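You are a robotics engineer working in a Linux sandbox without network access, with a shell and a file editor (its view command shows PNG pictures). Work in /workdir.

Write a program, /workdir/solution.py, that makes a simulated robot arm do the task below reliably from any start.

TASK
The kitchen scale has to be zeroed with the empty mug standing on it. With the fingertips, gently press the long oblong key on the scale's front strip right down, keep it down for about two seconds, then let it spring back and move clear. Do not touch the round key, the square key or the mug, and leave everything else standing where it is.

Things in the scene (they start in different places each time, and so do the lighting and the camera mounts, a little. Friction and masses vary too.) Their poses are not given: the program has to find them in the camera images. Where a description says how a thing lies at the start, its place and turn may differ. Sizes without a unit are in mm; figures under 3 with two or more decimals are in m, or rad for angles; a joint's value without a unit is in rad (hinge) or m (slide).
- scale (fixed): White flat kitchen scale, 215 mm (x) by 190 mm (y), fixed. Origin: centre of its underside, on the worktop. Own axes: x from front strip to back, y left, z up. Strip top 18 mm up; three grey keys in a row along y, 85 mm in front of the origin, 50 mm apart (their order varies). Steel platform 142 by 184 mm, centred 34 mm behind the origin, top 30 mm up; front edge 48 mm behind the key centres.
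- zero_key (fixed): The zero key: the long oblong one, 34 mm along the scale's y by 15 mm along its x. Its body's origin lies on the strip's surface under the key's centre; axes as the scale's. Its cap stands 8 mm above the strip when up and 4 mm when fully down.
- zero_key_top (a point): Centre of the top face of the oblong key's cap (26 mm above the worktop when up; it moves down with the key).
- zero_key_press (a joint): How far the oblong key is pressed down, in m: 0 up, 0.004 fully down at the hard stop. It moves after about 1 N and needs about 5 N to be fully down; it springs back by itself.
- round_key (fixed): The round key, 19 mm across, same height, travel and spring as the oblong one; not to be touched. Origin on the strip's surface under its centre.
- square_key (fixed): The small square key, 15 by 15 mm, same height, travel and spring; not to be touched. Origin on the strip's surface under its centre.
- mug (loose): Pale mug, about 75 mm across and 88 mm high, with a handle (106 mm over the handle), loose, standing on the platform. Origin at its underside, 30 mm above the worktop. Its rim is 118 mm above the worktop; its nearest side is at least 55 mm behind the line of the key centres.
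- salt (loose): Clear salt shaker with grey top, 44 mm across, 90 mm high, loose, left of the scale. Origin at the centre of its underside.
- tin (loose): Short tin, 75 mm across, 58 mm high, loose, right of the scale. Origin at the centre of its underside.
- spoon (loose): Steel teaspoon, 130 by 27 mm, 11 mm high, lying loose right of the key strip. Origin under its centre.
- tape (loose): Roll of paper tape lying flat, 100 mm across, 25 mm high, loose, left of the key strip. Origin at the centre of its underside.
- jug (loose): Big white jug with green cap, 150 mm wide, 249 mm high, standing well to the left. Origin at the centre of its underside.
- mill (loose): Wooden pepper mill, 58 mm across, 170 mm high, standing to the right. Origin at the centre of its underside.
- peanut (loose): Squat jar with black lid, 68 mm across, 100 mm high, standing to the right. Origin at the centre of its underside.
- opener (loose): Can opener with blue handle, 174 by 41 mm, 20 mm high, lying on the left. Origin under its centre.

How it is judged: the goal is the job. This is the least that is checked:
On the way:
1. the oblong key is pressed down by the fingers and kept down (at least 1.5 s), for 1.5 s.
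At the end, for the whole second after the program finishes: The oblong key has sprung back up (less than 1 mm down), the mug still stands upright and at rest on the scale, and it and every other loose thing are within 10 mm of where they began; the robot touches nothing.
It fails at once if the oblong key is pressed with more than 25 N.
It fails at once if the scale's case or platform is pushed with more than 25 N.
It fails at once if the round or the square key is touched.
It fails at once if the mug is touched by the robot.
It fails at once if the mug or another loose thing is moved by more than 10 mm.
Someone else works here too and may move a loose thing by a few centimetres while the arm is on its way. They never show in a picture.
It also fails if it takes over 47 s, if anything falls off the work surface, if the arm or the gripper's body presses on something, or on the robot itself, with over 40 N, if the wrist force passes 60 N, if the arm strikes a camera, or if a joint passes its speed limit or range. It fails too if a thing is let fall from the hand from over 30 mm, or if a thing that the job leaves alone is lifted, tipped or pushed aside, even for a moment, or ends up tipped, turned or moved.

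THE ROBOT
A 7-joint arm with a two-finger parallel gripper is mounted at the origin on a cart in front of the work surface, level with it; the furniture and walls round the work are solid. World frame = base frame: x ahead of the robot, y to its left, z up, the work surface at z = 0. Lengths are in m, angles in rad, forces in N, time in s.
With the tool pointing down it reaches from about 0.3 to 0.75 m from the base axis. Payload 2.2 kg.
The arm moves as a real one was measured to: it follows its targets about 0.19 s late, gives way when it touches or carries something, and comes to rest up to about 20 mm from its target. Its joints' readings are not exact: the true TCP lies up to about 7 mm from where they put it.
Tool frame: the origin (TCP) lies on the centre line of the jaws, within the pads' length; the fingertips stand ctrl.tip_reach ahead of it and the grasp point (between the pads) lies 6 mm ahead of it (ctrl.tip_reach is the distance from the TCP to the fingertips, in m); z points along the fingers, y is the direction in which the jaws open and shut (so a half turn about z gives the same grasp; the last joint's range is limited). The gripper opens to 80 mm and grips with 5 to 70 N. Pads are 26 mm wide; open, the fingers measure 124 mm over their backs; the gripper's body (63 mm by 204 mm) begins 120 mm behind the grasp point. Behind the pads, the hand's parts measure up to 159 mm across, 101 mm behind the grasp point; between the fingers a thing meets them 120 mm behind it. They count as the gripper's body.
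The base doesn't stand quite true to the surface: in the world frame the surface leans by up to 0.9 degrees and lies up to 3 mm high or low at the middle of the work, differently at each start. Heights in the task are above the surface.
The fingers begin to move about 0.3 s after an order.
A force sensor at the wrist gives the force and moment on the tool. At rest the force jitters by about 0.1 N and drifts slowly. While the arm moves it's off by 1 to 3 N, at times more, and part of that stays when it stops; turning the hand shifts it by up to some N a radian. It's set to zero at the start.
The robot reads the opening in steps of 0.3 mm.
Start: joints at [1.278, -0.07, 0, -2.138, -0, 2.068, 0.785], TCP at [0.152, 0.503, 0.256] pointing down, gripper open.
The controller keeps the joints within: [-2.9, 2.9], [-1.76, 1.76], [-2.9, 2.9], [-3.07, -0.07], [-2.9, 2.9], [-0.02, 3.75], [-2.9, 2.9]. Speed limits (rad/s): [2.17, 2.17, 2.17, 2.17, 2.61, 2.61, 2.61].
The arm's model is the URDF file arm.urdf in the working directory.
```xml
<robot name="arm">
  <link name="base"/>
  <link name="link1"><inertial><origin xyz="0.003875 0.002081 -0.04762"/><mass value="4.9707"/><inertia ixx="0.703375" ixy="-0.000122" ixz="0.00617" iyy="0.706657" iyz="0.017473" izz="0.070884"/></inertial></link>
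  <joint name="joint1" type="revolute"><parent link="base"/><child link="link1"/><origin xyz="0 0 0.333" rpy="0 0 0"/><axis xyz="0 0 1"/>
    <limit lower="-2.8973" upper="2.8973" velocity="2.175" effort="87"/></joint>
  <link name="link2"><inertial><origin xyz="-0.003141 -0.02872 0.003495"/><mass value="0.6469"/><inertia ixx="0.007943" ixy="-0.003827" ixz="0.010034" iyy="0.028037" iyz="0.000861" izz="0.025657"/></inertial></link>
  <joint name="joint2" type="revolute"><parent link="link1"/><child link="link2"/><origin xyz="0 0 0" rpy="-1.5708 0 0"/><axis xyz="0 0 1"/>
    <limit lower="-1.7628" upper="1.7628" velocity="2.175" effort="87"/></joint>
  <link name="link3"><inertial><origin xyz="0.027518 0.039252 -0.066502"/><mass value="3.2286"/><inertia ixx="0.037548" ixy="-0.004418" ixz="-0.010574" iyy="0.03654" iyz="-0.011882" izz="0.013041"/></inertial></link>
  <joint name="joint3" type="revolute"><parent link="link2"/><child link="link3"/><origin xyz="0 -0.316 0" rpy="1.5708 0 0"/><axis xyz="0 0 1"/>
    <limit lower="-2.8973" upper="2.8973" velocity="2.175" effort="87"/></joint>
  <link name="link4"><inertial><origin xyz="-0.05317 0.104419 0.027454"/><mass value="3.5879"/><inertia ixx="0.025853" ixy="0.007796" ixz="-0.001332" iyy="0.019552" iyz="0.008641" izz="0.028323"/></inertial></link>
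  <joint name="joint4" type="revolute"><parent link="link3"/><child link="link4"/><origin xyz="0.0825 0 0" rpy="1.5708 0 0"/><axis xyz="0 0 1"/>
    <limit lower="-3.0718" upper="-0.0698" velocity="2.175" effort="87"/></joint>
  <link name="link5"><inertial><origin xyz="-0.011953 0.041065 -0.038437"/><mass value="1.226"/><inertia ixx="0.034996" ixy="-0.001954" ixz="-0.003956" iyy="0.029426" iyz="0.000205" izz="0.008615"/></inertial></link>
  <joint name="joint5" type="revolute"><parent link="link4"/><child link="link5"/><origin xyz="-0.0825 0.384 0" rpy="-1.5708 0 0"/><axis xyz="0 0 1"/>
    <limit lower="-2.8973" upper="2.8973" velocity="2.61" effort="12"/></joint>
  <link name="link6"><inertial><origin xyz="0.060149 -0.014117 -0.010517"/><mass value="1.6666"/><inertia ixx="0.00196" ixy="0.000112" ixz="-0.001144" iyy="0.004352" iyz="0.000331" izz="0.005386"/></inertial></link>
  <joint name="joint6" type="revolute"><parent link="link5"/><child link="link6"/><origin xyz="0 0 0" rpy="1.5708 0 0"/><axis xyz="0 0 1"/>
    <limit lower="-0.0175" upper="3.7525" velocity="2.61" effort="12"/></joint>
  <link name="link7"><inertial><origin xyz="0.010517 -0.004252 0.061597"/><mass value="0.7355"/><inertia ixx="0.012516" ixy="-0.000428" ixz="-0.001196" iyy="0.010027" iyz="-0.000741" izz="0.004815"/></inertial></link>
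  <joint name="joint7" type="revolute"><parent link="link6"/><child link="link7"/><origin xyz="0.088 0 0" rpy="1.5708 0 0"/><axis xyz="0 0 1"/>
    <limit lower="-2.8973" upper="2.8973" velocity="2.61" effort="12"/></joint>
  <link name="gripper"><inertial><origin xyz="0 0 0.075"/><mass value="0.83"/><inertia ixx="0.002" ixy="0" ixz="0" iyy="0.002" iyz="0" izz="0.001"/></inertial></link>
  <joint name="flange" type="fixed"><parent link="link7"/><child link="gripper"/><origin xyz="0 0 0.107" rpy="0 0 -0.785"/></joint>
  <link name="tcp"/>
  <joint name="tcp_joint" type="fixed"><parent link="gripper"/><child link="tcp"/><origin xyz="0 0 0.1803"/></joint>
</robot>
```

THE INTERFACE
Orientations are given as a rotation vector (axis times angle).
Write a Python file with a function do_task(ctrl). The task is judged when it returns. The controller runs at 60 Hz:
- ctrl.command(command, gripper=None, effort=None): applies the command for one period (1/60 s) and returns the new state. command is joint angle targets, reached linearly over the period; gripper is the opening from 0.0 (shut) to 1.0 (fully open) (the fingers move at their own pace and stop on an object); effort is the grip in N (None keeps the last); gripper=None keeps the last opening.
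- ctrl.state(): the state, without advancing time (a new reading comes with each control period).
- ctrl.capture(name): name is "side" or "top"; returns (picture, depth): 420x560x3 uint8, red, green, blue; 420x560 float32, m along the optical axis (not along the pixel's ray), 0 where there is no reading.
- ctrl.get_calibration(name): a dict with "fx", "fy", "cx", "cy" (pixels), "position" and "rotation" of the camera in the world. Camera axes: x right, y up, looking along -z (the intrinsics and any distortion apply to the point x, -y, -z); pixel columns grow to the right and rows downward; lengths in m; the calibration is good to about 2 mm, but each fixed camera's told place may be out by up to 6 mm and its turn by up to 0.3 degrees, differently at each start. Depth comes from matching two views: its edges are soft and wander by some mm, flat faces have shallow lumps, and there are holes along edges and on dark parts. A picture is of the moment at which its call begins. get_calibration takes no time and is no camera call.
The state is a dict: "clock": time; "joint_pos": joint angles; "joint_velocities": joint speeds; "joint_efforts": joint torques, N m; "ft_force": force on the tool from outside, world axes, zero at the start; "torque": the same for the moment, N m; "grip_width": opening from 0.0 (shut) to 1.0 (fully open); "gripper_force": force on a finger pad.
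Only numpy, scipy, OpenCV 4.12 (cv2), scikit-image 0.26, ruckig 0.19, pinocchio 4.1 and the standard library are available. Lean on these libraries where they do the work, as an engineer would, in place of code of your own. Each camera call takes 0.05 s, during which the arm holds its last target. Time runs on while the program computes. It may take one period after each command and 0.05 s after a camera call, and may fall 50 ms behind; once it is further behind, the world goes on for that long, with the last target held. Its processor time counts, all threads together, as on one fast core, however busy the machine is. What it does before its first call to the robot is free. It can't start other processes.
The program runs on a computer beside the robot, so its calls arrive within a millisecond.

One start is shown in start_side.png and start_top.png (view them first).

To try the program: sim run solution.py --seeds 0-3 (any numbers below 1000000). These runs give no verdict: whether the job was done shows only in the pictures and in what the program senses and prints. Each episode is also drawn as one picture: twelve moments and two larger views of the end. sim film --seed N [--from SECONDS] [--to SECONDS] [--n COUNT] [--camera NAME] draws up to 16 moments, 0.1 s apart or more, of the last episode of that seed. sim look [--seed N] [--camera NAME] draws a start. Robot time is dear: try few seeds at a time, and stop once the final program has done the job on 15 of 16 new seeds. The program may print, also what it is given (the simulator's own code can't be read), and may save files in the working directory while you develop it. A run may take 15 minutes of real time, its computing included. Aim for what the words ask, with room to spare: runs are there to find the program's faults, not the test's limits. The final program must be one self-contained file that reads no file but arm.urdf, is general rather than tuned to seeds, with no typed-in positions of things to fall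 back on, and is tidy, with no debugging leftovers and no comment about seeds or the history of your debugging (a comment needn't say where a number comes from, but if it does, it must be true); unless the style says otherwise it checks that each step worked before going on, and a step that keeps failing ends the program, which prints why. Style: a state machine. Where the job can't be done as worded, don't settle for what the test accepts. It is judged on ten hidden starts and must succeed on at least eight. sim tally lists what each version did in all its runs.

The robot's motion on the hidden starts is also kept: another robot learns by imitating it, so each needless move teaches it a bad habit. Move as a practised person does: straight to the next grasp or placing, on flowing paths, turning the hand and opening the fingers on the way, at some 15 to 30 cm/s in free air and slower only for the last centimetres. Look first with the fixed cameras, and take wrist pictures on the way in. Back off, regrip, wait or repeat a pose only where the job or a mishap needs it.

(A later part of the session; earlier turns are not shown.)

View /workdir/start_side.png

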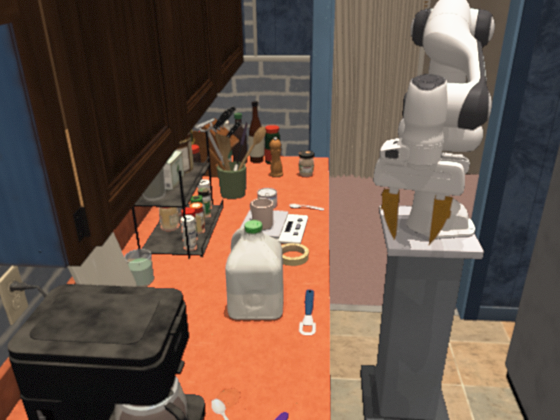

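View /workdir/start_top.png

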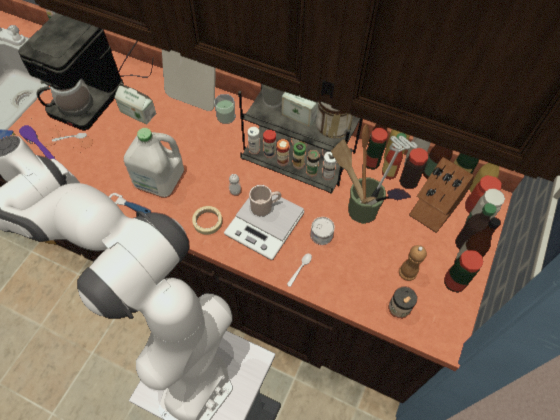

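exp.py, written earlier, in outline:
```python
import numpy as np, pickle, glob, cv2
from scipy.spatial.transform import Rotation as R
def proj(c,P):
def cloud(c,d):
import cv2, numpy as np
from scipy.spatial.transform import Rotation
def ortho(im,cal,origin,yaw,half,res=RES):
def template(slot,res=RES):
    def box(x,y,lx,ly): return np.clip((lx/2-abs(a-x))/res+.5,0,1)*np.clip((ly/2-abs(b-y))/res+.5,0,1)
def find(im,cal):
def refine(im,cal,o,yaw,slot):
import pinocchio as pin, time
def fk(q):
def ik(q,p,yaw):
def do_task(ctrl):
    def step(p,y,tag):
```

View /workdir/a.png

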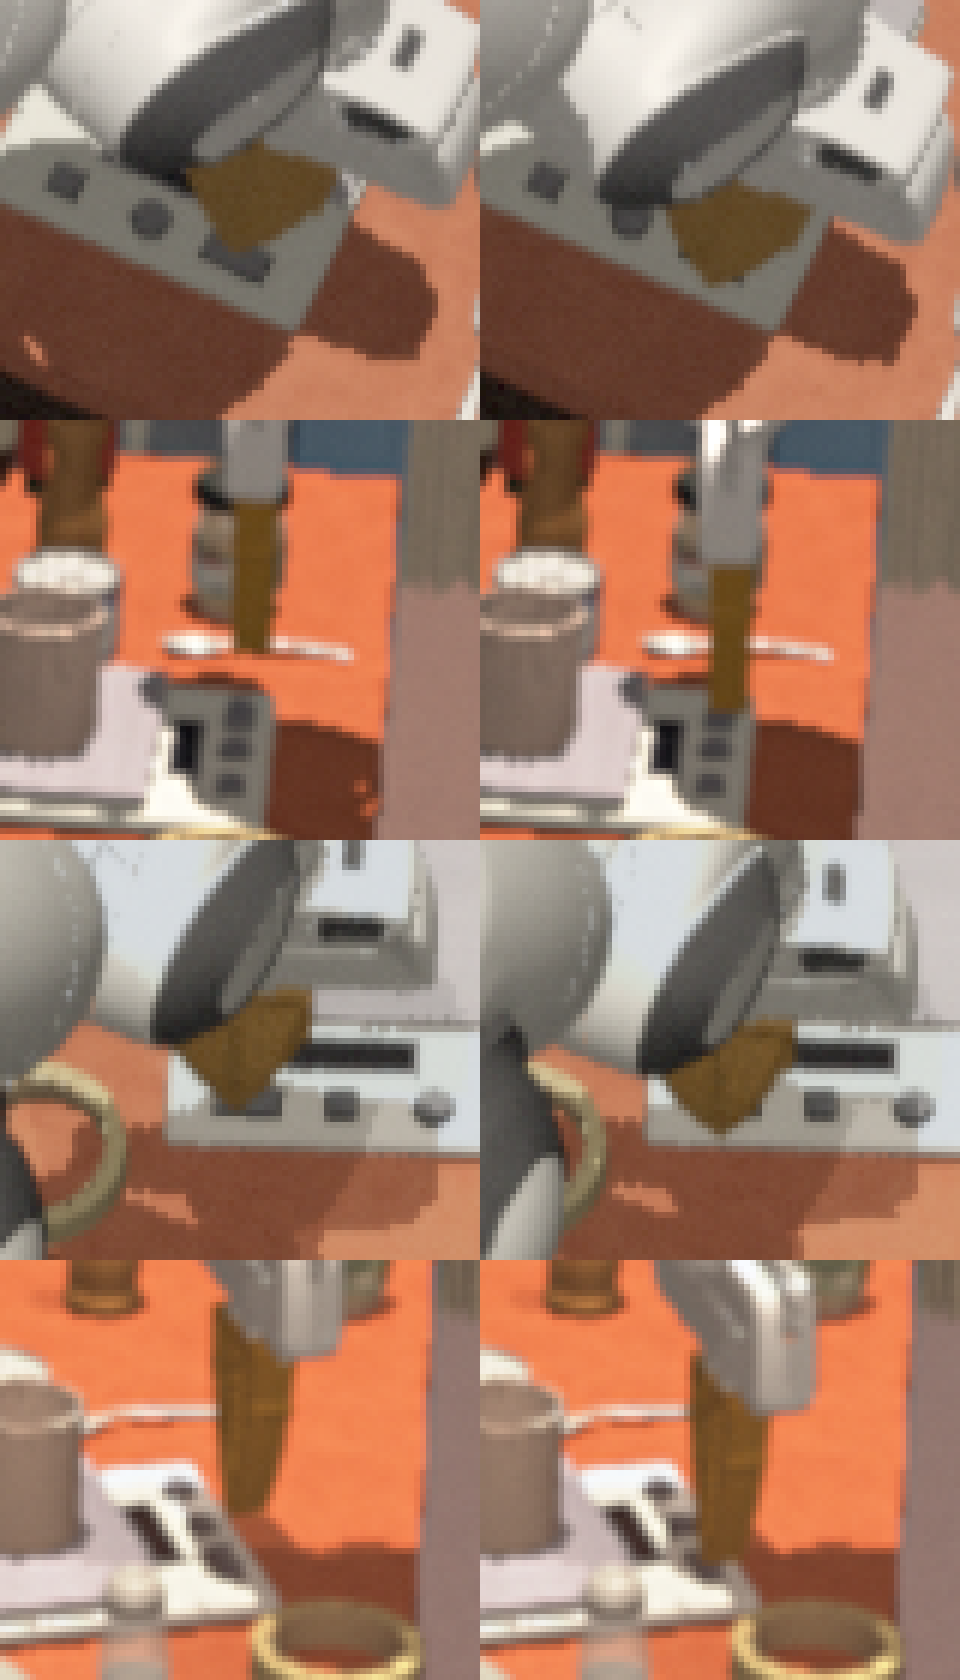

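```bash
cd /workdir; cat > f.py <<'E'
from exp import *
from scipy.optimize import least_squares
np.set_printoptions(precision=1,suppress=True,linewidth=200)
def yel(im):
    im=im.astype(np.float32);return (im[...,1]-im[...,2])/(im.sum(2)+20)
obs=[]
for f in sorted(glob.glob('data/e*.pkl')):
    d=pickle.load(open(f,'rb'))
    for j,n in enumerate(('top','side')):
        for s in d['shots'][1:]:
            st,(im,dep)=s[j];obs.append((d[n+'_cal'],fk(st['joint_pos']),im))
def hull(c,p,Rm,dims,H=.045):
    P=np.array([[sx*w/2,sy*t/2,-h] for w,t,h in ((dims[0],dims[1],0),(dims[2],dims[3],H)) for sx in(-1,1) for sy in(-1,1)])
    return proj(c,p+P@Rm.T)
def sd(uv,G):
    from scipy.spatial import ConvexHull
    e=ConvexHull(uv).equations;return (G@e[:,:2].T+e[:,2]).max(-1)
def res(x):
    out=[]
    for k,(c,(p,Rm),im) in enumerate(obs):
        u0=proj(c,p)+x0[4+2*k:6+2*k];u,v=u0.round().astype(int)
        G=np.stack(np.meshgrid(np.arange(u-12,u+13),np.arange(v-8,v+6)),-1)
        m=np.clip(.5-sd(hull(c,p,Rm,x[:4]*1e-3)+x[4+2*k:6+2*k],G)/1.5,0,1)
        out.append((m-np.clip((yel(im)[G[...,1],G[...,0]]-.12)/.1,0,1)).ravel())
    return np.concatenate(out)
x0=np.r_[18,6,22,40,np.zeros(16)]
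for _ in range(3): x0=least_squares(res,x0,diff_step=None).x
print(x0)
t=[]
for k,(c,(p,Rm),im) in enumerate(obs):
    u,v=proj(c,p).astype(int);y=cv2.applyColorMap(np.clip(yel(im)/.35*255,0,255).astype(np.uint8),cv2.COLORMAP_JET)
    y=cv2.resize(y[v-28:v+12,u-20:u+20],None,fx=10,fy=10,interpolation=0)
    h=(hull(c,p,Rm,x0[:4]*1e-3)+x0[4+2*k:6+2*k]-[u-20,v-28]+.5)*10
    cv2.polylines(y,[cv2.convexHull(h.astype(np.int32))],True,(255,255,255));t.append(y)
cv2.imwrite('a.png',np.vstack([np.hstack(t[:4]),np.hstack(t[4:])]))
E
python f.py
```

View /workdir/a.png

View /workdir/pics/film_8_4.png

```text
[14.6 -0.  22.3  0.1  0.5  1.6  0.6  1.5  1.1 -1.8  1.  -2.   0.2  3.2  0.8  3.  -0.5 -0.1 -0.1 -4.2]
```

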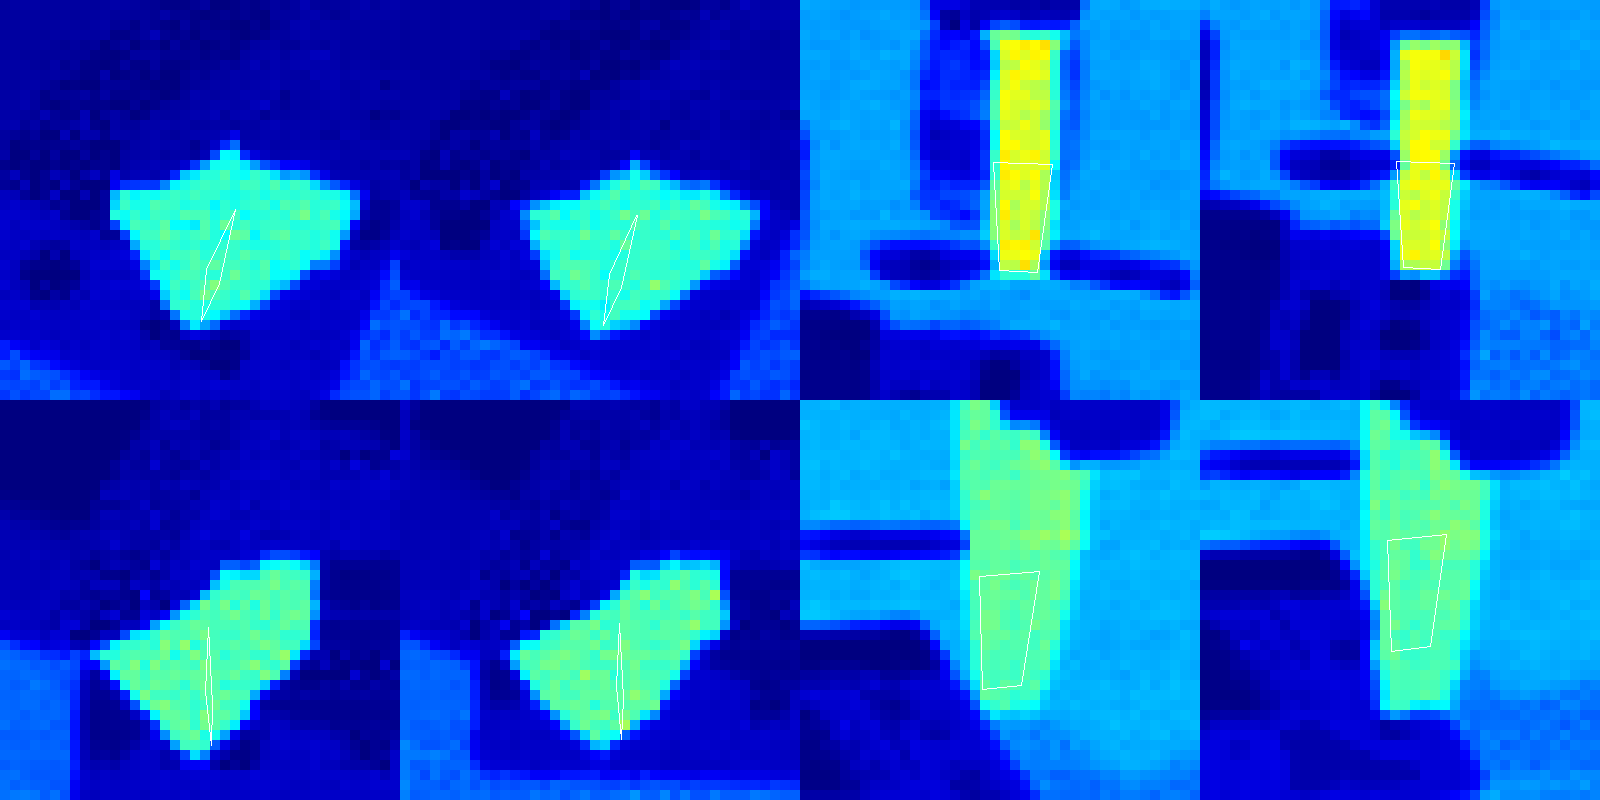

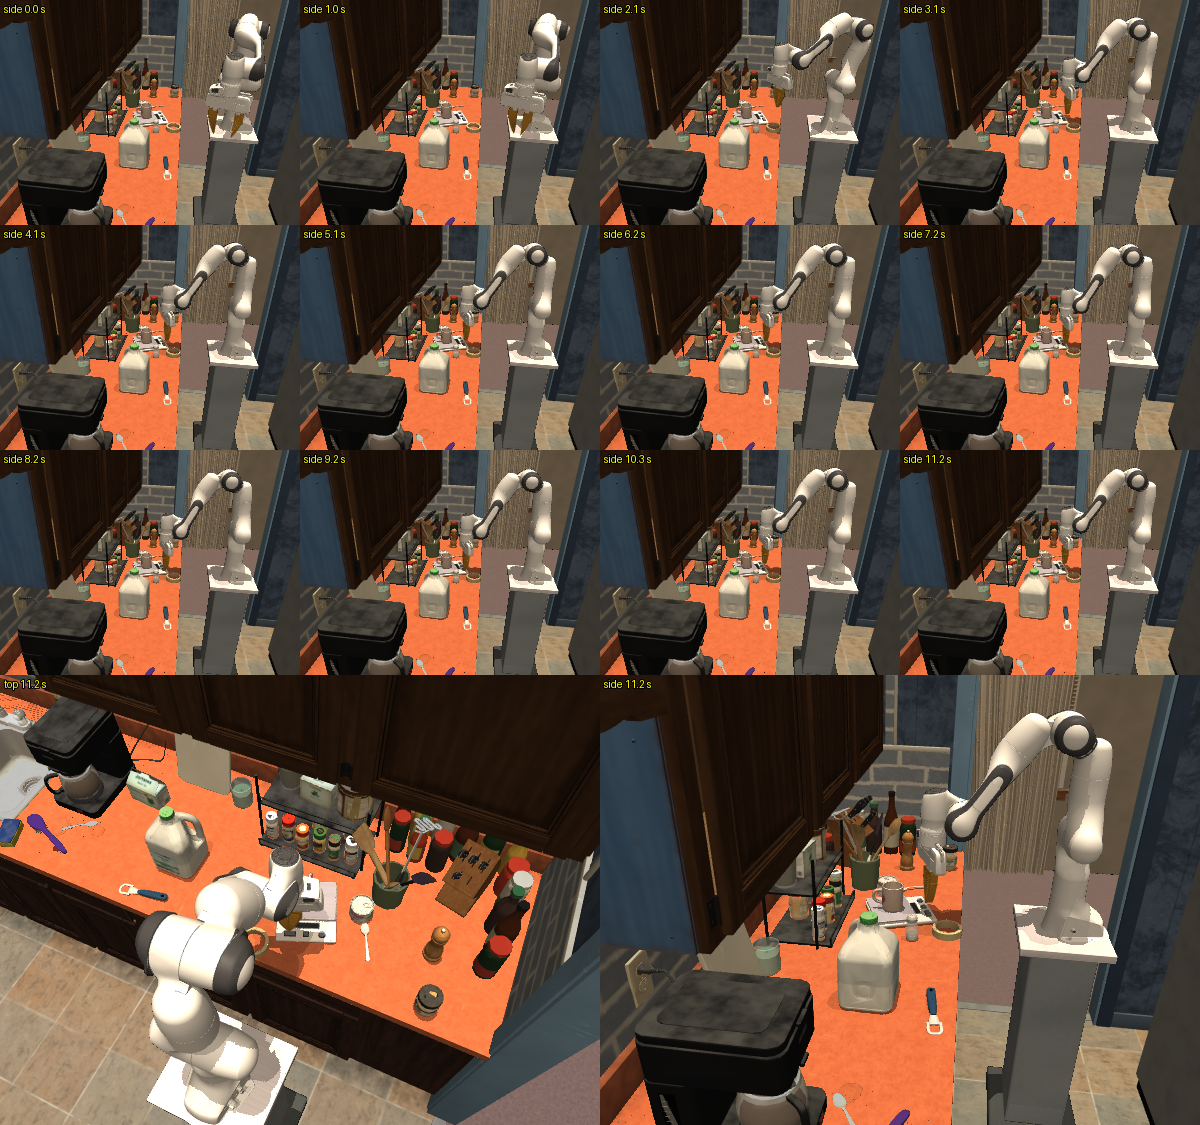

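```bash
cd /workdir; python - <<'E'
s=open('f.py').read()
s=s.replace("(im[...,1]-im[...,2])/(im.sum(2)+20)","np.clip(im@np.float32([-.33,1,-.67])/(im.sum(2)+20),0,None)")
s=s.replace("out.append((m-np.clip((yel(im)[G[...,1],G[...,0]]-.12)/.1,0,1)).ravel())","y=Y[k][G[...,1],G[...,0]].ravel().astype(float);A=np.c_[m.ravel(),np.ones(m.size)];out.append(y-A@np.linalg.lstsq(A,y,rcond=None)[0])")
s=s.replace("def res(x)","Y=[yel(o[2]) for o in obs]\ndef res(x)").replace("/.35*","/.15*").replace("diff_step=None","x_scale=1,gtol=1e-12").replace("np.zeros(16)","np.zeros(16)+.1")
open('f.py','w').write(s)
E
python f.py
```

View /workdir/a.png

```text
[21.2 14.  22.1 57.5  0.3 -0.3  0.5 -0.1  1.1 -2.5  1.  -2.4 -0.8  1.8 -0.6  2.  -0.   0.6 -0.1  1. ]
```

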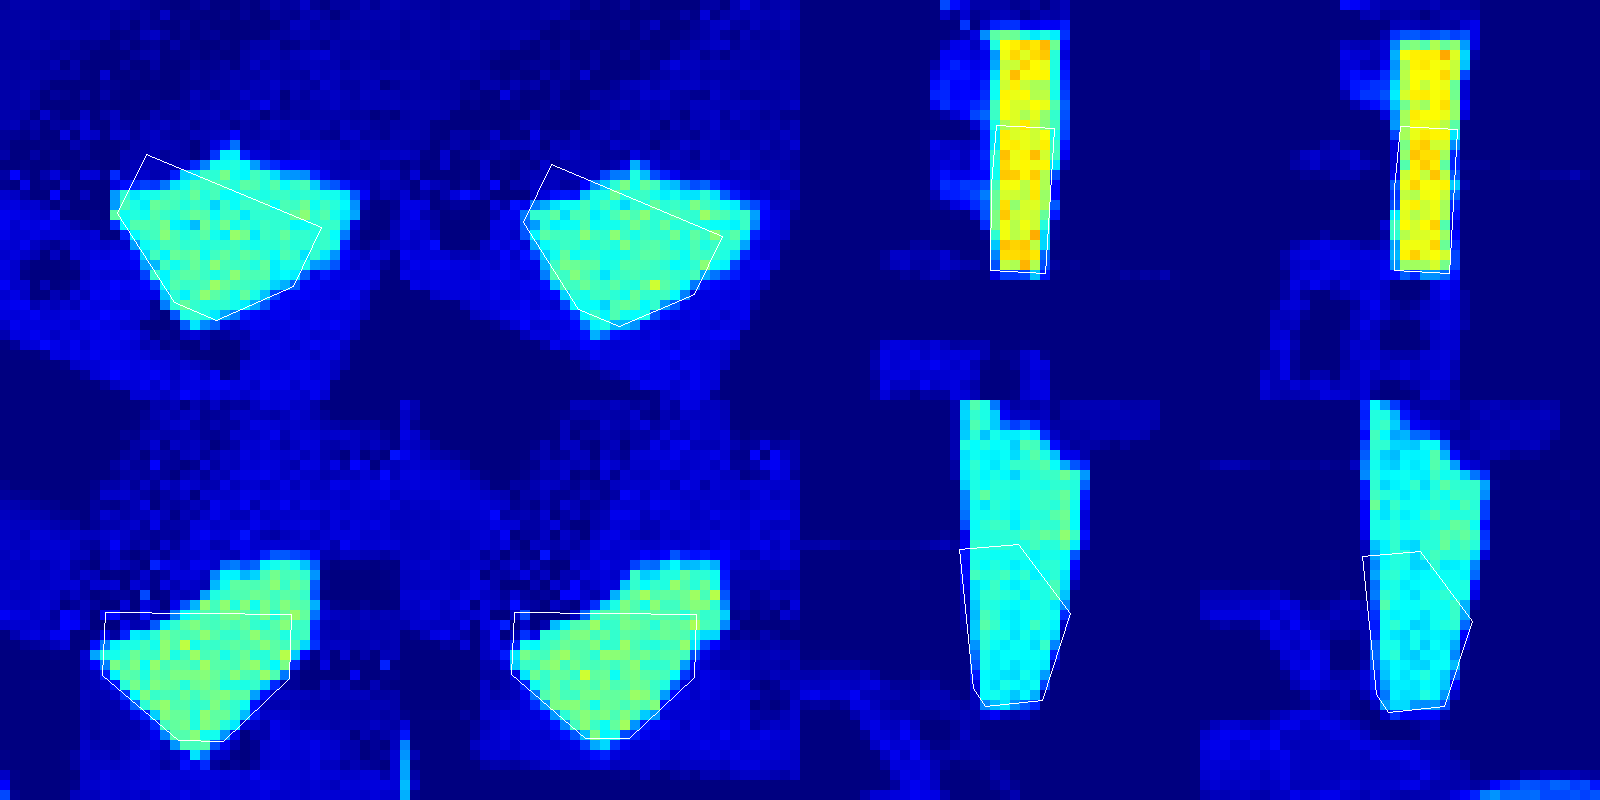

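```bash
cd /workdir; sed -i 's/H=.045/H=.07/;s/18,6,22,40/19,5,24,80/;s/v-8,v+6/v-6,v+7/' f.py; python f.py
```

View /workdir/a.png

```text
[21.  10.2 18.4 71.1 -0.2  1.  -0.2  1.2  1.2 -2.3  1.  -2.2 -1.   2.8 -1.   2.6  0.1  1.3  0.1  1.3]
```

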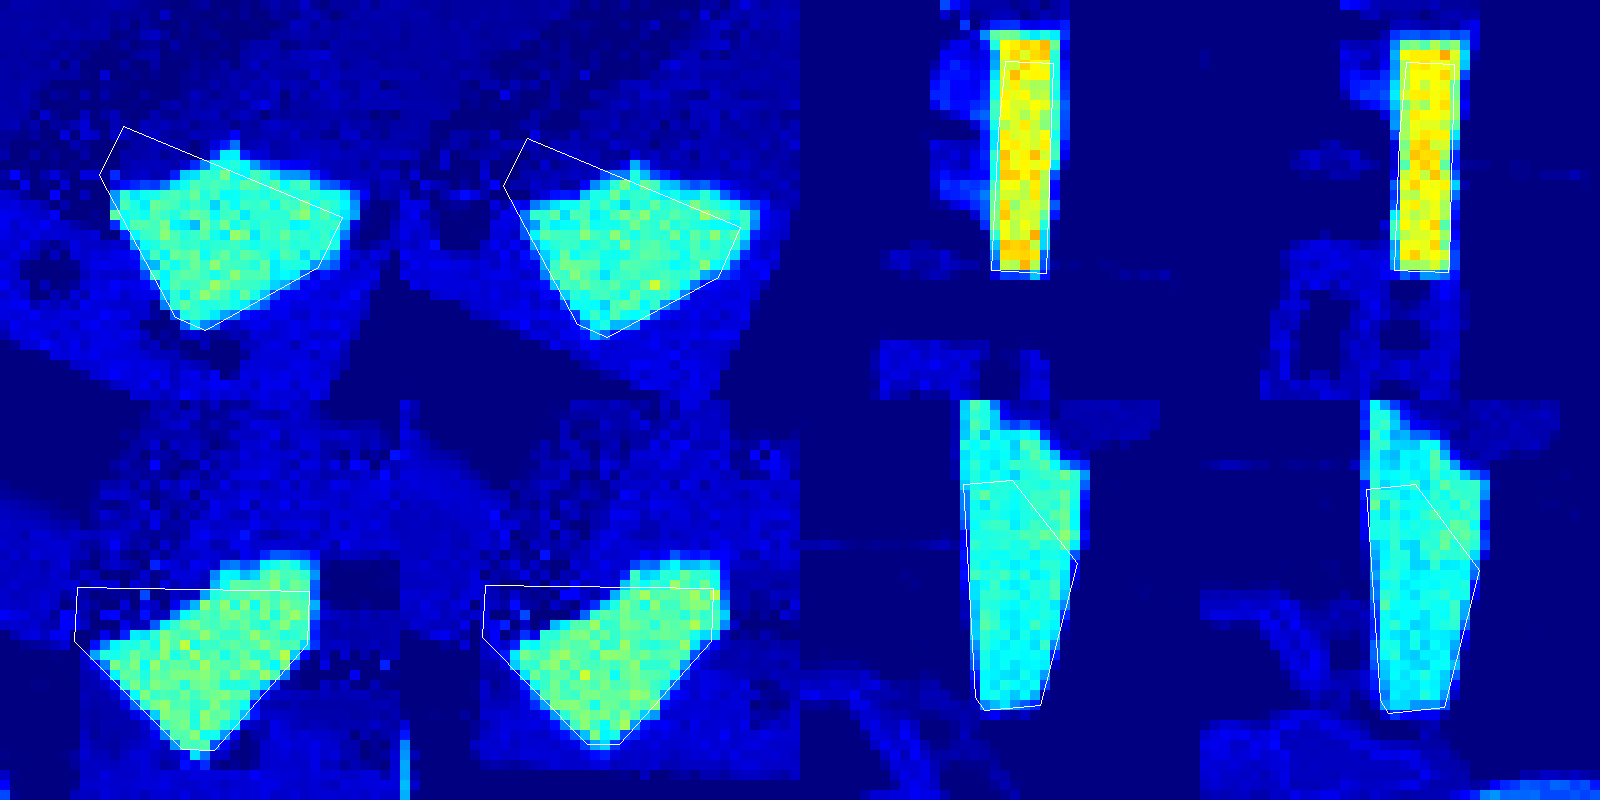

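```bash
cd /workdir; cat > solution.py <<'E'
"""Zero the kitchen scale: hold its oblong key down with the shut fingertips.

LOCATE -> APPROACH -> ALIGN -> PRESS -> HOLD -> RETREAT -> DONE

The arm follows one unbroken path from its start down onto the key. On the way
down the cameras sight the fingertips, so that the errors of the calibration
and of the joint readings drop out of the aim. The press is guided by force.
A step that fails leads to RECOVER and another try, and at last to FAILED.
"""
from collections import deque
from enum import Enum, auto
from itertools import product

import cv2
import numpy as np
import pinocchio as pin
from scipy.interpolate import BPoly
from scipy.spatial.transform import Rotation

UP = np.array([0.0, 0.0, 1.0])
DT = 1 / 60

# The scale: heights above the worktop; x and y from the middle of the key row.
STRIP_TOP = 0.018
KEY_TOP = 0.026
KEY_PITCH = 0.050
KEY_SLOTS = (-1, 0, 1)
OBLONG_SIZE = (0.015, 0.034)
SMALL_KEY_SIZE = (0.016, 0.016)
STRIP = (0.013, 0.0, 0.071, 0.190)  # centre x, centre y, size x, size y
PLATFORM = (0.119, 0.0, 0.142, 0.184)
DISPLAY = (0.031, 0.0, 0.018, 0.080)

# The shut hand, measured from the fingertips along the tool's axes.
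FINGER_WEDGE = ((0.0, 0.019, 0.008), (0.070, 0.023, 0.070))  # height, size x, size y
HAND_BOXES = ((0.030, 0.014, 0.045), (0.135, 0.032, 0.102))  # from height, half x, half y

# Vision.
SEARCH_CENTRE = np.array([0.52, 0.0, KEY_TOP])  # middle of the arm's reach
SEARCH_RADIUS = 0.42
MIN_MATCH = 0.75
MIN_SLOT_MARGIN = 0.02
MIN_FINGER_MATCH = 0.80
AIM_SIGMA = np.array([0.006, 0.006, 0.004])  # doubt in the aim before sighting
SIGHT_SIGMA = 0.0015
MAX_CORRECTION = 0.025
BLOCKING_POINTS = 25

# Motion; heights are above the key's top.
ARM_LAG = 0.19
CRUISE_SPEED = 0.28
TOUCH_SPEED = 0.025
ACCELERATION = 0.7
DECELERATION = 0.3
ARCH_HEIGHT = 0.19
CHECK_HEIGHT = 0.165
SIGHT_HEIGHT = 0.075
PLUMB_HEIGHT = 0.045
SLOW_HEIGHT = 0.010
CLEAR_HEIGHT = 0.10
OVERTRAVEL = 0.035
MAX_MISALIGNMENT = 0.005

# Pressing.
BUMP_FORCE = 12.0
TOUCH_FORCE = 2.0
DOWN_FORCE = 6.5
HOLD_FORCE = 9.0
FORCE_GAIN = 0.008  # m/s per N
KEY_STROKE = (0.0015, 0.0055)  # plausible travel from TOUCH_FORCE to the hard stop
HOLD_TIME = 1.8  # the key stays down a little longer while the arm unloads it
MAX_TRIES = 3


class StepFailed(Exception):
    """A step did not have the effect it should have."""


def yaw_matrix(yaw):
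    return Rotation.from_euler("z", yaw).as_matrix()


def unit(vector):
    return vector / np.linalg.norm(vector)


class Camera:
    """A fixed pinhole camera."""

    def __init__(self, ctrl, name):
        calibration = ctrl.get_calibration(name)
        self.ctrl = ctrl
        self.name = name
        self.focal = np.array([calibration["fx"], calibration["fy"]])
        self.centre = np.array([calibration["cx"], calibration["cy"]])
        self.position = np.asarray(calibration["position"])
        self.axes = Rotation.from_rotvec(calibration["rotation"]).as_matrix() * [1, -1, -1]

    def capture(self):
        return self.ctrl.capture(self.name)

    def project(self, points):
        local = (points - self.position) @ self.axes
        return self.centre + self.focal * local[..., :2] / local[..., 2:]

    def unproject(self, pixels, depth):
        rays = np.insert((pixels - self.centre) / self.focal, 2, 1.0, axis=-1)
        return self.position + (rays * np.asarray(depth)[..., None]) @ self.axes.T

    def surface_points(self, depth):
        """World points of a depth picture, without the smeared edges."""
        spread = cv2.morphologyEx(depth, cv2.MORPH_GRADIENT, np.ones((3, 3), np.uint8))
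        rows, columns = np.nonzero((depth > 0) & (spread < 0.04))
        return self.unproject(np.column_stack([columns, rows]), depth[rows, columns])

    def plan_view(self, image, origin, yaw, xs, ys):
        """Resample the image on a level, evenly spaced grid: rows xs, columns ys."""
        corners = np.array(list(product((0, len(xs) - 1), (0, len(ys) - 1))))
        local = np.column_stack([xs[corners[:, 0]], ys[corners[:, 1]], np.zeros(4)])
        pixels = self.project(origin + local @ yaw_matrix(yaw).T)
        warp = cv2.getPerspectiveTransform(np.float32(pixels), np.float32(corners[:, ::-1]))
        return cv2.warpPerspective(image, warp, (len(ys), len(xs)))


def grid(low, high, step):
    return np.arange(low, high + step / 2, step)


def draw_box(xs, ys, x, y, size_x, size_y):
    """A rectangle with soft edges on the grid of rows xs and columns ys."""
    step = xs[1] - xs[0]
    return np.outer(np.clip((size_x / 2 - abs(xs - x)) / step + 0.5, 0, 1),
                    np.clip((size_y / 2 - abs(ys - y)) / step + 0.5, 0, 1))


def draw_strip(xs, ys, oblong_slot=None, parallax=np.zeros(2)):
    """The scale's front as seen on the plane of the key tops.

    parallax is the apparent shift of a point per metre of height.
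    """
    def box(x, y, size_x, size_y, height):
        dx, dy = parallax * (height - KEY_TOP)
        return draw_box(xs, ys, x + dx, y + dy, size_x, size_y)

    picture = (0.35 + 0.65 * box(*STRIP, STRIP_TOP) + 0.45 * box(*PLATFORM, STRIP_TOP)
               - 0.8 * box(*DISPLAY, STRIP_TOP))
    for slot in KEY_SLOTS:
        size = OBLONG_SIZE if slot == oblong_slot else SMALL_KEY_SIZE
        layers = [box(0, slot * KEY_PITCH, *size, z) for z in np.linspace(STRIP_TOP, KEY_TOP, 3)]
        picture -= 0.45 * np.max(layers, axis=0)
    return cv2.GaussianBlur(np.float32(picture), (0, 0), 0.0016 / (xs[1] - xs[0]))


def best_match(image, template):
    """Best normalised correlation and the (column, row) of the template's corner."""
    _, score, _, corner = cv2.minMaxLoc(cv2.matchTemplate(image, template, cv2.TM_CCOEFF_NORMED))
    return score, np.array(corner)


def whiteness(picture):
    return np.float32(picture.min(axis=2))


def yellowness(picture):
    """High on the mustard fingers, about zero on greys and on the orange worktop."""
    rgb = np.float32(picture)
    return np.maximum(rgb @ np.float32([-0.33, 1.0, -0.67]) / (rgb.sum(axis=2) + 20), 0)


def search_scale(camera, white):
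    """Rough pose of the key row anywhere within reach: (score, middle, yaw)."""
    step = 0.004
    xs, ys = grid(-0.030, 0.050, step), grid(-0.104, 0.104, step)
    field = grid(-SEARCH_RADIUS, SEARCH_RADIUS, step)
    template = draw_strip(xs, ys)
    found = []
    for yaw in np.radians(grid(-84, 84, 6)):
        view = camera.plan_view(white, SEARCH_CENTRE, yaw, field, field)
        score, (column, row) = best_match(view, template)
        offset = [field[row] - xs[0], field[column] - ys[0], 0]
        found.append((score, SEARCH_CENTRE + yaw_matrix(yaw) @ offset, yaw))
    return max(found, key=lambda match: match[0])


def fit_keys(camera, white, middle, yaw, slot):
    """Fit the keys and the display, the oblong key being in the given slot.

    Returns (score, centre of the oblong key's top, yaw).
    """
    step = 0.002
    xs, ys = grid(-0.014, 0.042, step), grid(-0.078, 0.078, step)
    field_x, field_y = grid(-0.05, 0.08, step), grid(-0.14, 0.14, step)
    ray = (middle - camera.position) @ yaw_matrix(yaw)
    template = draw_strip(xs, ys, slot, ray[:2] / -ray[2])
    view = camera.plan_view(white, middle, yaw, field_x, field_y)
    _, corner = best_match(view, template)
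    warp = np.float32(np.column_stack([np.eye(2), corner]))
    stop = (cv2.TERM_CRITERIA_COUNT | cv2.TERM_CRITERIA_EPS, 30, 1e-4)
    try:
        score, warp = cv2.findTransformECC(template, view, warp, cv2.MOTION_EUCLIDEAN, stop, None, 3)
    except cv2.error:
        return 0.0, middle, yaw
    column, row = warp @ [(slot * KEY_PITCH - ys[0]) / step, -xs[0] / step, 1]
    offset = [field_x[0] + row * step, field_y[0] + column * step, 0]
    return score, middle + yaw_matrix(yaw) @ offset, yaw - np.arctan2(warp[1, 0], warp[0, 0])


def sight_fingertips(camera, picture, tip, axes):
    """Where the camera sees the fingertips less where the joints put them; None if hidden."""
    zoom, half, slack = 4, 8, 9
    corners = [(sx * size_x / 2, sy * size_y / 2, -height)
               for height, size_x, size_y in FINGER_WEDGE for sx, sy in product((-1, 1), repeat=2)]
    pixel = camera.project(tip)
    outline = (camera.project(tip + corners @ axes.T) - pixel + half + 0.5) * zoom - 0.5
    template = np.zeros((zoom * (2 * half + 1),) * 2, np.float32)
    cv2.fillConvexPoly(template, cv2.convexHull(np.int32(np.round(outline))), 1.0)
    template = cv2.GaussianBlur(template, (0, 0), 0.6 * zoom)

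    size = 2 * (half + slack) + 1
    patch = yellowness(cv2.getRectSubPix(np.float32(picture), (size, size), tuple(pixel)))
    score, corner = best_match(cv2.resize(patch, None, fx=zoom, fy=zoom), template)
    if score < MIN_FINGER_MATCH:
        return None
    depth = (tip - camera.position) @ camera.axes[:, 2]
    return camera.unproject(pixel + corner / zoom - slack, depth) - tip


def triangulate_aim(prior, sightings):
    """The point nearest to the sight lines (point, direction), drawn weakly to the prior."""
    weight = np.diag(AIM_SIGMA ** -2.0)
    pull = np.zeros(3)
    for point, direction in sightings:
        across = (np.eye(3) - np.outer(direction, direction)) / SIGHT_SIGMA ** 2
        weight = weight + across
        pull += across @ (point - prior)
    return prior + np.linalg.solve(weight, pull)


def count_blocking(points, key, yaw, tip):
    """How many points, the hand's own aside, lie where the hand is to come down."""
    beside_hand = np.linalg.norm((points - tip)[:, :2], axis=1) > 0.08
    points = points[points[:, 2] < tip[2] + np.where(beside_hand, 0.07, -0.02)]
    x, y, z = ((points - key) @ yaw_matrix(yaw)).T
    inside = [(z > low) & (abs(x) < half_x) & (abs(y) < half_y) for low, half_x, half_y in HAND_BOXES]
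    return int(np.any(inside, axis=0).sum())


class Arm:
    """Steers the fingertips, hand pointing down, and cancels the arm's sag and friction."""

    MOVING_JOINTS = [0, 1, 3, 4, 5, 6]  # the third joint stays put, which fixes the elbow
    MAX_JOINT_STEP = 1.7 * DT
    MAX_SAG = 0.025
    SAG_TIME = 0.15

    def __init__(self, ctrl, model):
        self.ctrl = ctrl
        self.model = model
        self.data = model.createData()
        self.frame = model.getFrameId("tcp")
        self.forces = deque(maxlen=15)
        self.read(ctrl.state())
        self.joint_targets = np.array(self.state["joint_pos"])
        self.target = self.tip.copy()
        self.yaw = np.arctan2(self.axes[1, 0], self.axes[0, 0])
        self.sag = np.zeros(3)
        self.sent = deque([(self.clock, *self.tip)], maxlen=30)

    def tcp_pose(self, joints):
        pin.framesForwardKinematics(self.model, self.data, joints)
        pose = self.data.oMf[self.frame]
        return pose.translation.copy(), pose.rotation.copy()

    def read(self, state):
        self.state = state
        self.clock = state["clock"]
        tcp, self.axes = self.tcp_pose(np.asarray(state["joint_pos"]))
        self.tip = tcp + self.ctrl.tip_reach * self.axes[:, 2]
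        self.forces.append(np.asarray(state["ft_force"]))

    def force(self, samples=2):
        """The mean of the latest force readings."""
        return np.mean(list(self.forces)[-samples:], axis=0)

    def solve(self, tip, yaw):
        goal_axes = yaw_matrix(yaw) * [1, -1, -1]
        goal_tcp = tip + self.ctrl.tip_reach * UP
        joints = self.joint_targets.copy()
        for _ in range(2):
            tcp, axes = self.tcp_pose(joints)
            error = np.concatenate([goal_tcp - tcp, pin.log3(goal_axes @ axes.T)])
            jacobian = pin.computeFrameJacobian(self.model, self.data, joints, self.frame,
                                                pin.LOCAL_WORLD_ALIGNED)
            joints[self.MOVING_JOINTS] += np.linalg.solve(jacobian[:, self.MOVING_JOINTS], error)
        return np.clip(joints, self.model.lowerPositionLimit + 0.05, self.model.upperPositionLimit - 0.05)

    def step(self, target, yaw=None, learn_sag=(1, 1, 1)):
        """Command one period. The sag is learnt only along the axes given, which must be free."""
        self.target = np.array(target)
        if yaw is not None:
            self.yaw = yaw
        times, *track = np.transpose(self.sent)
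        due = np.array([np.interp(self.clock - ARM_LAG, times, values) for values in track])
        self.sag += np.multiply(learn_sag, self.tip - due - self.sag) * DT / self.SAG_TIME
        self.sag = np.clip(self.sag, -self.MAX_SAG, self.MAX_SAG)

        order = self.target - self.sag
        change = self.solve(order, self.yaw) - self.joint_targets
        self.joint_targets = self.joint_targets + change / max(1, abs(change).max() / self.MAX_JOINT_STEP)
        self.read(self.ctrl.command(self.joint_targets, gripper=0.0, effort=30))
        self.sent.append((self.clock, *order))

    def glide(self, via, end, duration):
        """Move from rest to rest on a curve drawn towards via, yielding after each period."""
        curve = BPoly(np.array([self.target, via, end])[:, None], [0, 1])
        for phase in np.linspace(0, 1, round(duration / DT))[1:]:
            self.step(curve((1 - np.cos(np.pi * phase)) / 2), learn_sag=(1, 1, 0))
            yield


class Swoop:
    """A path that arches over to the key and goes on straight down, slowing as it nears."""

    def __init__(self, arm, key, yaw):
        self.arm = arm
        start, plumb = arm.target, key + PLUMB_HEIGHT * UP
        crest = key + min(ARCH_HEIGHT, start[2] - key[2]) * UP
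        curve = BPoly(np.array([start, (start + crest) / 2, crest, plumb])[:, None], [0, 1])
        self.points = np.vstack([curve(np.linspace(0, 1, 300)), key - OVERTRAVEL * UP])
        self.lengths = np.append(0, np.cumsum(np.linalg.norm(np.diff(self.points, axis=0), axis=1)))
        self.yaws = (arm.yaw, yaw)
        self.key = key
        self.aim = key  # may be corrected on the way; the path is eased over to it
        self.shift = np.zeros(3)
        self.travelled = 0.0
        self.speed = 0.0

    @property
    def remaining(self):
        return self.lengths[-1] - OVERTRAVEL - self.travelled

    def step(self, speed_limit=CRUISE_SPEED):
        braking = np.sqrt(TOUCH_SPEED ** 2 + 2 * DECELERATION * max(self.remaining - SLOW_HEIGHT, 0))
        wanted = min(speed_limit, braking)
        self.speed = np.clip(wanted, self.speed - 2 * ACCELERATION * DT, self.speed + ACCELERATION * DT)
        self.travelled += self.speed * DT
        self.shift += (self.aim - self.key - self.shift) * DT / 0.12
        point = [np.interp(self.travelled, self.lengths, values) for values in self.points.T]
        turned = min(self.travelled / (0.85 * self.lengths[-2]), 1)
        yaw = np.interp(turned ** 2 * (3 - 2 * turned), (0, 1), self.yaws)
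        self.arm.step(point + self.shift, yaw, learn_sag=(1, 1, self.remaining > SLOW_HEIGHT))


class State(Enum):
    LOCATE = auto()
    APPROACH = auto()
    ALIGN = auto()
    PRESS = auto()
    HOLD = auto()
    RETREAT = auto()
    RECOVER = auto()
    DONE = auto()
    FAILED = auto()


class ZeroScale:
    """The state machine. Each state's method returns the next state or raises StepFailed."""

    def __init__(self, ctrl, model):
        self.ctrl = ctrl
        self.arm = Arm(ctrl, model)
        self.top, self.side = Camera(ctrl, "top"), Camera(ctrl, "side")
        self.key_seen = {}  # the oblong key's top according to each camera that sees it
        self.aim = None  # the same point in terms of the joint readings
        self.yaw = None
        self.swoop = None
        self.tare = np.zeros(3)
        self.failures = 0

    def run(self):
        state = State.LOCATE
        while state not in (State.DONE, State.FAILED):
            try:
                state = getattr(self, state.name.lower())()
            except StepFailed as reason:
                self.failures += 1
                print(f"{state.name} failed: {reason}")
                state = State.FAILED if state is State.RETREAT else State.RECOVER
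        print("The scale is zeroed." if state is State.DONE else "Stopped, for the reason above.")

    def height(self):
        return self.arm.tip[2] - self.aim[2]

    def push(self):
        return (self.arm.force() - self.tare)[2]

    def advance(self, speed_limit=CRUISE_SPEED):
        """One period along the path, on guard against a bump."""
        self.swoop.step(speed_limit)
        if np.linalg.norm(self.arm.force(3) - self.tare) > BUMP_FORCE:
            raise StepFailed("the hand bumped into something")
        if self.swoop.remaining < -OVERTRAVEL:
            raise StepFailed("the fingers met no key")

    def brake(self):
        while self.swoop.speed > 0:
            self.advance(0.0)

    def regulate_push(self):
        """One period of pushing down towards HOLD_FORCE."""
        speed = np.clip(FORCE_GAIN * (HOLD_FORCE - self.push()), -TOUCH_SPEED, TOUCH_SPEED)
        self.arm.step(self.arm.target - speed * DT * UP, learn_sag=(0, 0, 0))

    def lift_clear(self):
        """Rise off the strip and draw back from the mug, yielding after each period."""
        above = np.append(self.arm.target[:2], max(self.arm.target[2], self.aim[2] + CLEAR_HEIGHT))
        yield from self.arm.glide(above, above - 0.04 * yaw_matrix(self.yaw)[:, 0], 1.0)
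        for _ in range(round(ARM_LAG / DT)):
            self.arm.step(self.arm.target, learn_sag=(0, 0, 0))
            yield

    def locate(self):
        """Find the scale and tell the oblong key from the other two."""
        white = whiteness(self.top.capture()[0])
        score, middle, yaw = search_scale(self.top, white)
        if score < MIN_MATCH:
            raise StepFailed(f"the scale is not in sight (match {score:.2f})")
        fits = {slot: fit_keys(self.top, white, middle, yaw, slot) for slot in KEY_SLOTS}
        *_, runner_up, slot = sorted(fits, key=lambda candidate: fits[candidate][0])
        score, key, yaw = fits[slot]
        margin = score - fits[runner_up][0]
        if score < MIN_MATCH or margin < MIN_SLOT_MARGIN:
            raise StepFailed(f"cannot tell the keys apart (match {score:.2f}, margin {margin:.2f})")
        self.aim, self.yaw = key, yaw
        self.key_seen[self.top] = key

        side_score, side_key, _ = fit_keys(self.side, whiteness(self.side.capture()[0]), middle, yaw, slot)
        if side_score > MIN_MATCH:
            self.key_seen[self.side] = side_key
        print(f"Oblong key at {np.round(key, 3)}, turned {np.degrees(yaw):.0f} deg "
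              f"(match {score:.2f}, margin {margin:.2f}, side match {side_score:.2f}).")
        return State.APPROACH

    def approach(self):
        """Swing over to the key, shutting the fingers, and check that the way down is free."""
        self.swoop = Swoop(self.arm, self.aim, self.yaw)
        while self.height() > CHECK_HEIGHT:
            self.advance()
        points = self.side.surface_points(self.side.capture()[1])
        if count_blocking(points, self.aim, self.yaw, self.arm.tip) > BLOCKING_POINTS:
            self.brake()
            raise StepFailed("something stands in the hand's way")
        while self.height() > SIGHT_HEIGHT:
            self.advance()
        if self.arm.state["grip_width"] > 0.05:
            self.brake()
            raise StepFailed("the fingers did not shut")
        return State.ALIGN

    def align(self):
        """Sight the fingertips while they come down, and bring them over the key."""
        sightings = {}
        for camera, key in self.key_seen.items():
            error = sight_fingertips(camera, camera.capture()[0], self.arm.tip, self.arm.axes)
            if error is not None:
                sightings[camera.name] = (key - error, unit(key - camera.position))
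            for _ in range(5):
                self.advance()
        prior = self.key_seen[self.top]
        aim = triangulate_aim(prior, sightings.values())
        if np.linalg.norm(aim - prior) > MAX_CORRECTION:
            self.brake()
            raise StepFailed("the cameras and the joints disagree about the fingertips")
        self.aim = self.swoop.aim = aim
        print(f"Fingertips sighted by {list(sightings)}; aim moved {np.round(1000 * (aim - prior), 1)} mm.")

        deadline = self.arm.clock + 3.0
        while True:
            aligned = np.linalg.norm((self.arm.tip - aim)[:2]) < MAX_MISALIGNMENT
            if aligned and self.height() < SLOW_HEIGHT:
                return State.PRESS
            if self.arm.clock > deadline:
                raise StepFailed("the fingertips did not settle over the key")
            self.advance(CRUISE_SPEED if aligned or self.swoop.remaining > SLOW_HEIGHT else 0.0)

    def press(self):
        """Touch the key and push it to its hard stop; its stroke shows that it is the key."""
        self.tare = self.arm.force(12)
        while self.push() < TOUCH_FORCE:
            self.advance()
        touch_height = self.height()
        deadline = self.arm.clock + 2.0
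        while self.push() < HOLD_FORCE - 1.0:
            self.regulate_push()
            if self.push() < TOUCH_FORCE and self.height() > touch_height - KEY_STROKE[0]:
                touch_height = self.height()
            if self.arm.clock > deadline:
                raise StepFailed("the fingers met no hard stop")
        stroke = touch_height - self.height()
        if not KEY_STROKE[0] < stroke < KEY_STROKE[1]:
            raise StepFailed(f"a stroke of {1000 * stroke:.1f} mm is not the key's")
        print(f"Key met at {1000 * touch_height:+.1f} mm from the aim; it went {1000 * stroke:.1f} mm further.")
        return State.HOLD

    def hold(self):
        """Keep the key on its hard stop."""
        start, bottom = self.arm.clock, self.height()
        pushes = []
        while self.arm.clock - start < HOLD_TIME:
            self.regulate_push()
            pushes.append(self.push())
            if pushes[-1] < DOWN_FORCE or abs(self.height() - bottom) > 0.002:
                raise StepFailed("the fingers slipped on the key")
        print(f"Held down with {min(pushes):.1f} to {max(pushes):.1f} N.")
        return State.RETREAT

    def retreat(self):
        """Let the key up and move clear. A key that springs back pushes the fingers as they rise."""
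        bottom = self.height()
        followed = max(self.height() - bottom if self.push() > 1.0 else 0.0 for _ in self.lift_clear())
        if self.height() < CLEAR_HEIGHT / 2 or abs(self.push()) > DOWN_FORCE:
            raise StepFailed("the hand did not come clear")
        if followed < KEY_STROKE[0]:
            raise StepFailed("the key was not felt to spring back")
        print(f"Key felt rising for {1000 * followed:.1f} mm; fingertips {1000 * self.height():.0f} mm above it.")
        return State.DONE

    def recover(self):
        """Get clear, then try again from above the key, which is fixed, or give up."""
        if self.aim is not None:
            for _ in self.lift_clear():
                pass
        if self.failures >= MAX_TRIES:
            return State.FAILED
        return State.LOCATE if self.aim is None else State.APPROACH


def do_task(ctrl):
    cv2.setNumThreads(1)
    ZeroScale(ctrl, pin.buildModelFromUrdf("arm.urdf")).run()
E
cat > wrap.txt <<'E'

import pickle, time
_do=do_task
class _P:
    def __init__(s,c): s.c=c;s.log=[];s.shots=[];s.tip_reach=c.tip_reach
    def state(s): return s.c.state()
    def get_calibration(s,n): return s.c.get_calibration(n)
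    def capture(s,n):
        st=s.c.state();r=s.c.capture(n);s.shots.append((n,st,r));return r
    def command(s,q,**k):
        st=s.c.command(q,**k);z=s.z;s.log.append((st,z.arm.target.copy(),z.arm.sag.copy(),None if z.aim is None else z.aim.copy()));return st
def do_task(ctrl):
    cv2.setNumThreads(1)
    m=pin.buildModelFromUrdf("arm.urdf");p=_P(ctrl);z=p.z=ZeroScale(p,m);h=z.hold
    def hold():
        r=h();p.capture('top');p.capture('side');return r
    z.hold=hold
    z.run();p.capture('top');p.capture('side')
    pickle.dump(dict(log=p.log,shots=p.shots,cal={n:ctrl.get_calibration(n) for n in('top','side')},seen={c.name:k for c,k in z.key_seen.items()},yaw=z.yaw),open(f"data/r{int(time.time()*1000)}.pkl","wb"))
E
cat > off.py <<'E'
from solution import *
import pickle,glob,time
np.set_printoptions(precision=1,suppress=True)
cv2.setNumThreads(1)
class C:
    tip_reach=.025
    def __init__(s,d): s.d=d
    def get_calibration(s,n): return s.d[n+'_cal']
    def capture(s,n): return s.d[n][0]
    def state(s): return dict(clock=0,joint_pos=np.array([1.278,-.07,0,-2.138,0,2.068,.785]),ft_force=np.zeros(3))
m=pin.buildModelFromUrdf('arm.urdf')
for f in sorted(glob.glob('data/[ge]*.pkl')):
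    d=pickle.load(open(f,'rb'));z=ZeroScale(C(d),m);t=time.time();z.locate();t=time.time()-t
    t2=time.time();n=count_blocking(z.side.surface_points(d['side'][0][1]),z.aim,z.yaw,z.arm.tip)
    print('   ',t,n,time.time()-t2,[(k-z.aim)*1e3 for k in z.key_seen.values()])
    for s in d.get('shots',[]):
        S=[]
        for j,c in enumerate((z.top,z.side)):
            z.arm.read(s[j][0]);t=time.time();e=sight_fingertips(c,s[j][1][0],z.arm.tip,z.arm.axes);print('    ',e*1e3,time.time()-t);k=z.key_seen[c];S.append((k-e,unit(k-c.position)))
        print('  aim',[(triangulate_aim(z.aim,x)-z.aim)*1e3 for x in (S,S[:1],S[1:])])
E
python off.py
```

```text
Oblong key at [ 0.4 -0.2  0. ], turned 0 deg (match 0.97, margin 0.05, side match 0.92).
    0.11412549018859863 0 0.07591557502746582 [array([0., 0., 0.]), array([0.7, 0.2, 0. ])]
     [-3.  -1.5 -2. ] 0.0044248104095458984
     [-3.2 -4.9  8.5] 0.0016701221466064453
  aim [array([ 5.2,  3.2, -7.4]), array([3.3, 1.6, 0.7]), array([ 3.5,  7. , -6.5])]
     [-2.7 -0.5 -1.6] 0.0015492439270019531
     [-3.2 -4.9  8.5] 0.0015461444854736328
  aim [array([ 5.1,  2.3, -7.8]), array([2.9, 0.6, 0.6]), array([ 3.5,  7.1, -6.5])]
     [-3.7 -1.9 -2.4] 0.0014798641204833984
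     [-3.3 -4.   6.9] 0.0015056133270263672
  aim [array([ 5.3,  3.2, -5.6]), array([4. , 1.9, 0.9]), array([ 3.7,  5.8, -5.3])]
Oblong key at [0.5 0.  0. ], turned 22 deg (match 0.97, margin 0.05, side match 0.94).
    0.1060495376586914 0 0.061174869537353516 [array([0., 0., 0.]), array([ 8.4, 10.8,  0. ])]
     [-8.2 -0.1 -4.2] 0.0018358230590820312
     [-0.4  2.  -4. ] 0.001588582992553711
  aim [array([9.3, 1.1, 0.2]), array([8.7, 0.6, 1.7]), array([ 8.7,  0.7, -0.2])]
     [-8.9 -0.4 -4.6] 0.0016050338745117188
     [-1.3  1.9 -4. ] 0.0016336441040039062
  aim [array([10.1,  1.4,  0.2]), array([9.3, 0.9, 1.9]), array([ 9.5,  0.8, -0.3])]
     [-9.7 -0.7 -5.1] 0.0015254020690917969
     [-0.4  2.  -4. ] 0.0015685558319091797
  aim [array([9.9, 1.7, 0.8]), array([10.2,  1.2,  2.1]), array([ 8.7,  0.7, -0.2])]
Oblong key at [0.5 0.1 0. ], turned 0 deg (match 0.97, margin 0.05, side match 0.95).
    0.10612130165100098 0 0.06506657600402832 [array([0., 0., 0.]), array([ 2. , -7.8,  0. ])]
Oblong key at [0.5 0.1 0. ], turned -10 deg (match 0.98, margin 0.06, side match 0.95).
    0.10374212265014648 0 0.052019596099853516 [array([0., 0., 0.]), array([-9.8, 17.8,  0. ])]
Oblong key at [ 0.4 -0.2  0. ], turned 0 deg (match 0.97, margin 0.05, side match 0.92).
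    0.10751104354858398 0 0.05761218070983887 [array([0., 0., 0.]), array([0.7, 0.2, 0. ])]
Oblong key at [ 0.5 -0.   0. ], turned -18 deg (match 0.97, margin 0.06, side match 0.91).
    0.06863546371459961 0 0.041903018951416016 [array([0., 0., 0.]), array([ 1.9, 27.3,  0. ])]
Oblong key at [0.5 0.  0. ], turned 22 deg (match 0.97, margin 0.05, side match 0.94).
    0.07100534439086914 0 0.0618128776550293 [array([0., 0., 0.]), array([ 8.4, 10.8,  0. ])]
Oblong key at [0.4 0.2 0. ], turned 1 deg (match 0.97, margin 0.05, side match 0.93).
    0.0744469165802002 0 0.04435873031616211 [array([0., 0., 0.]), array([1.7, 7. , 0. ])]
```

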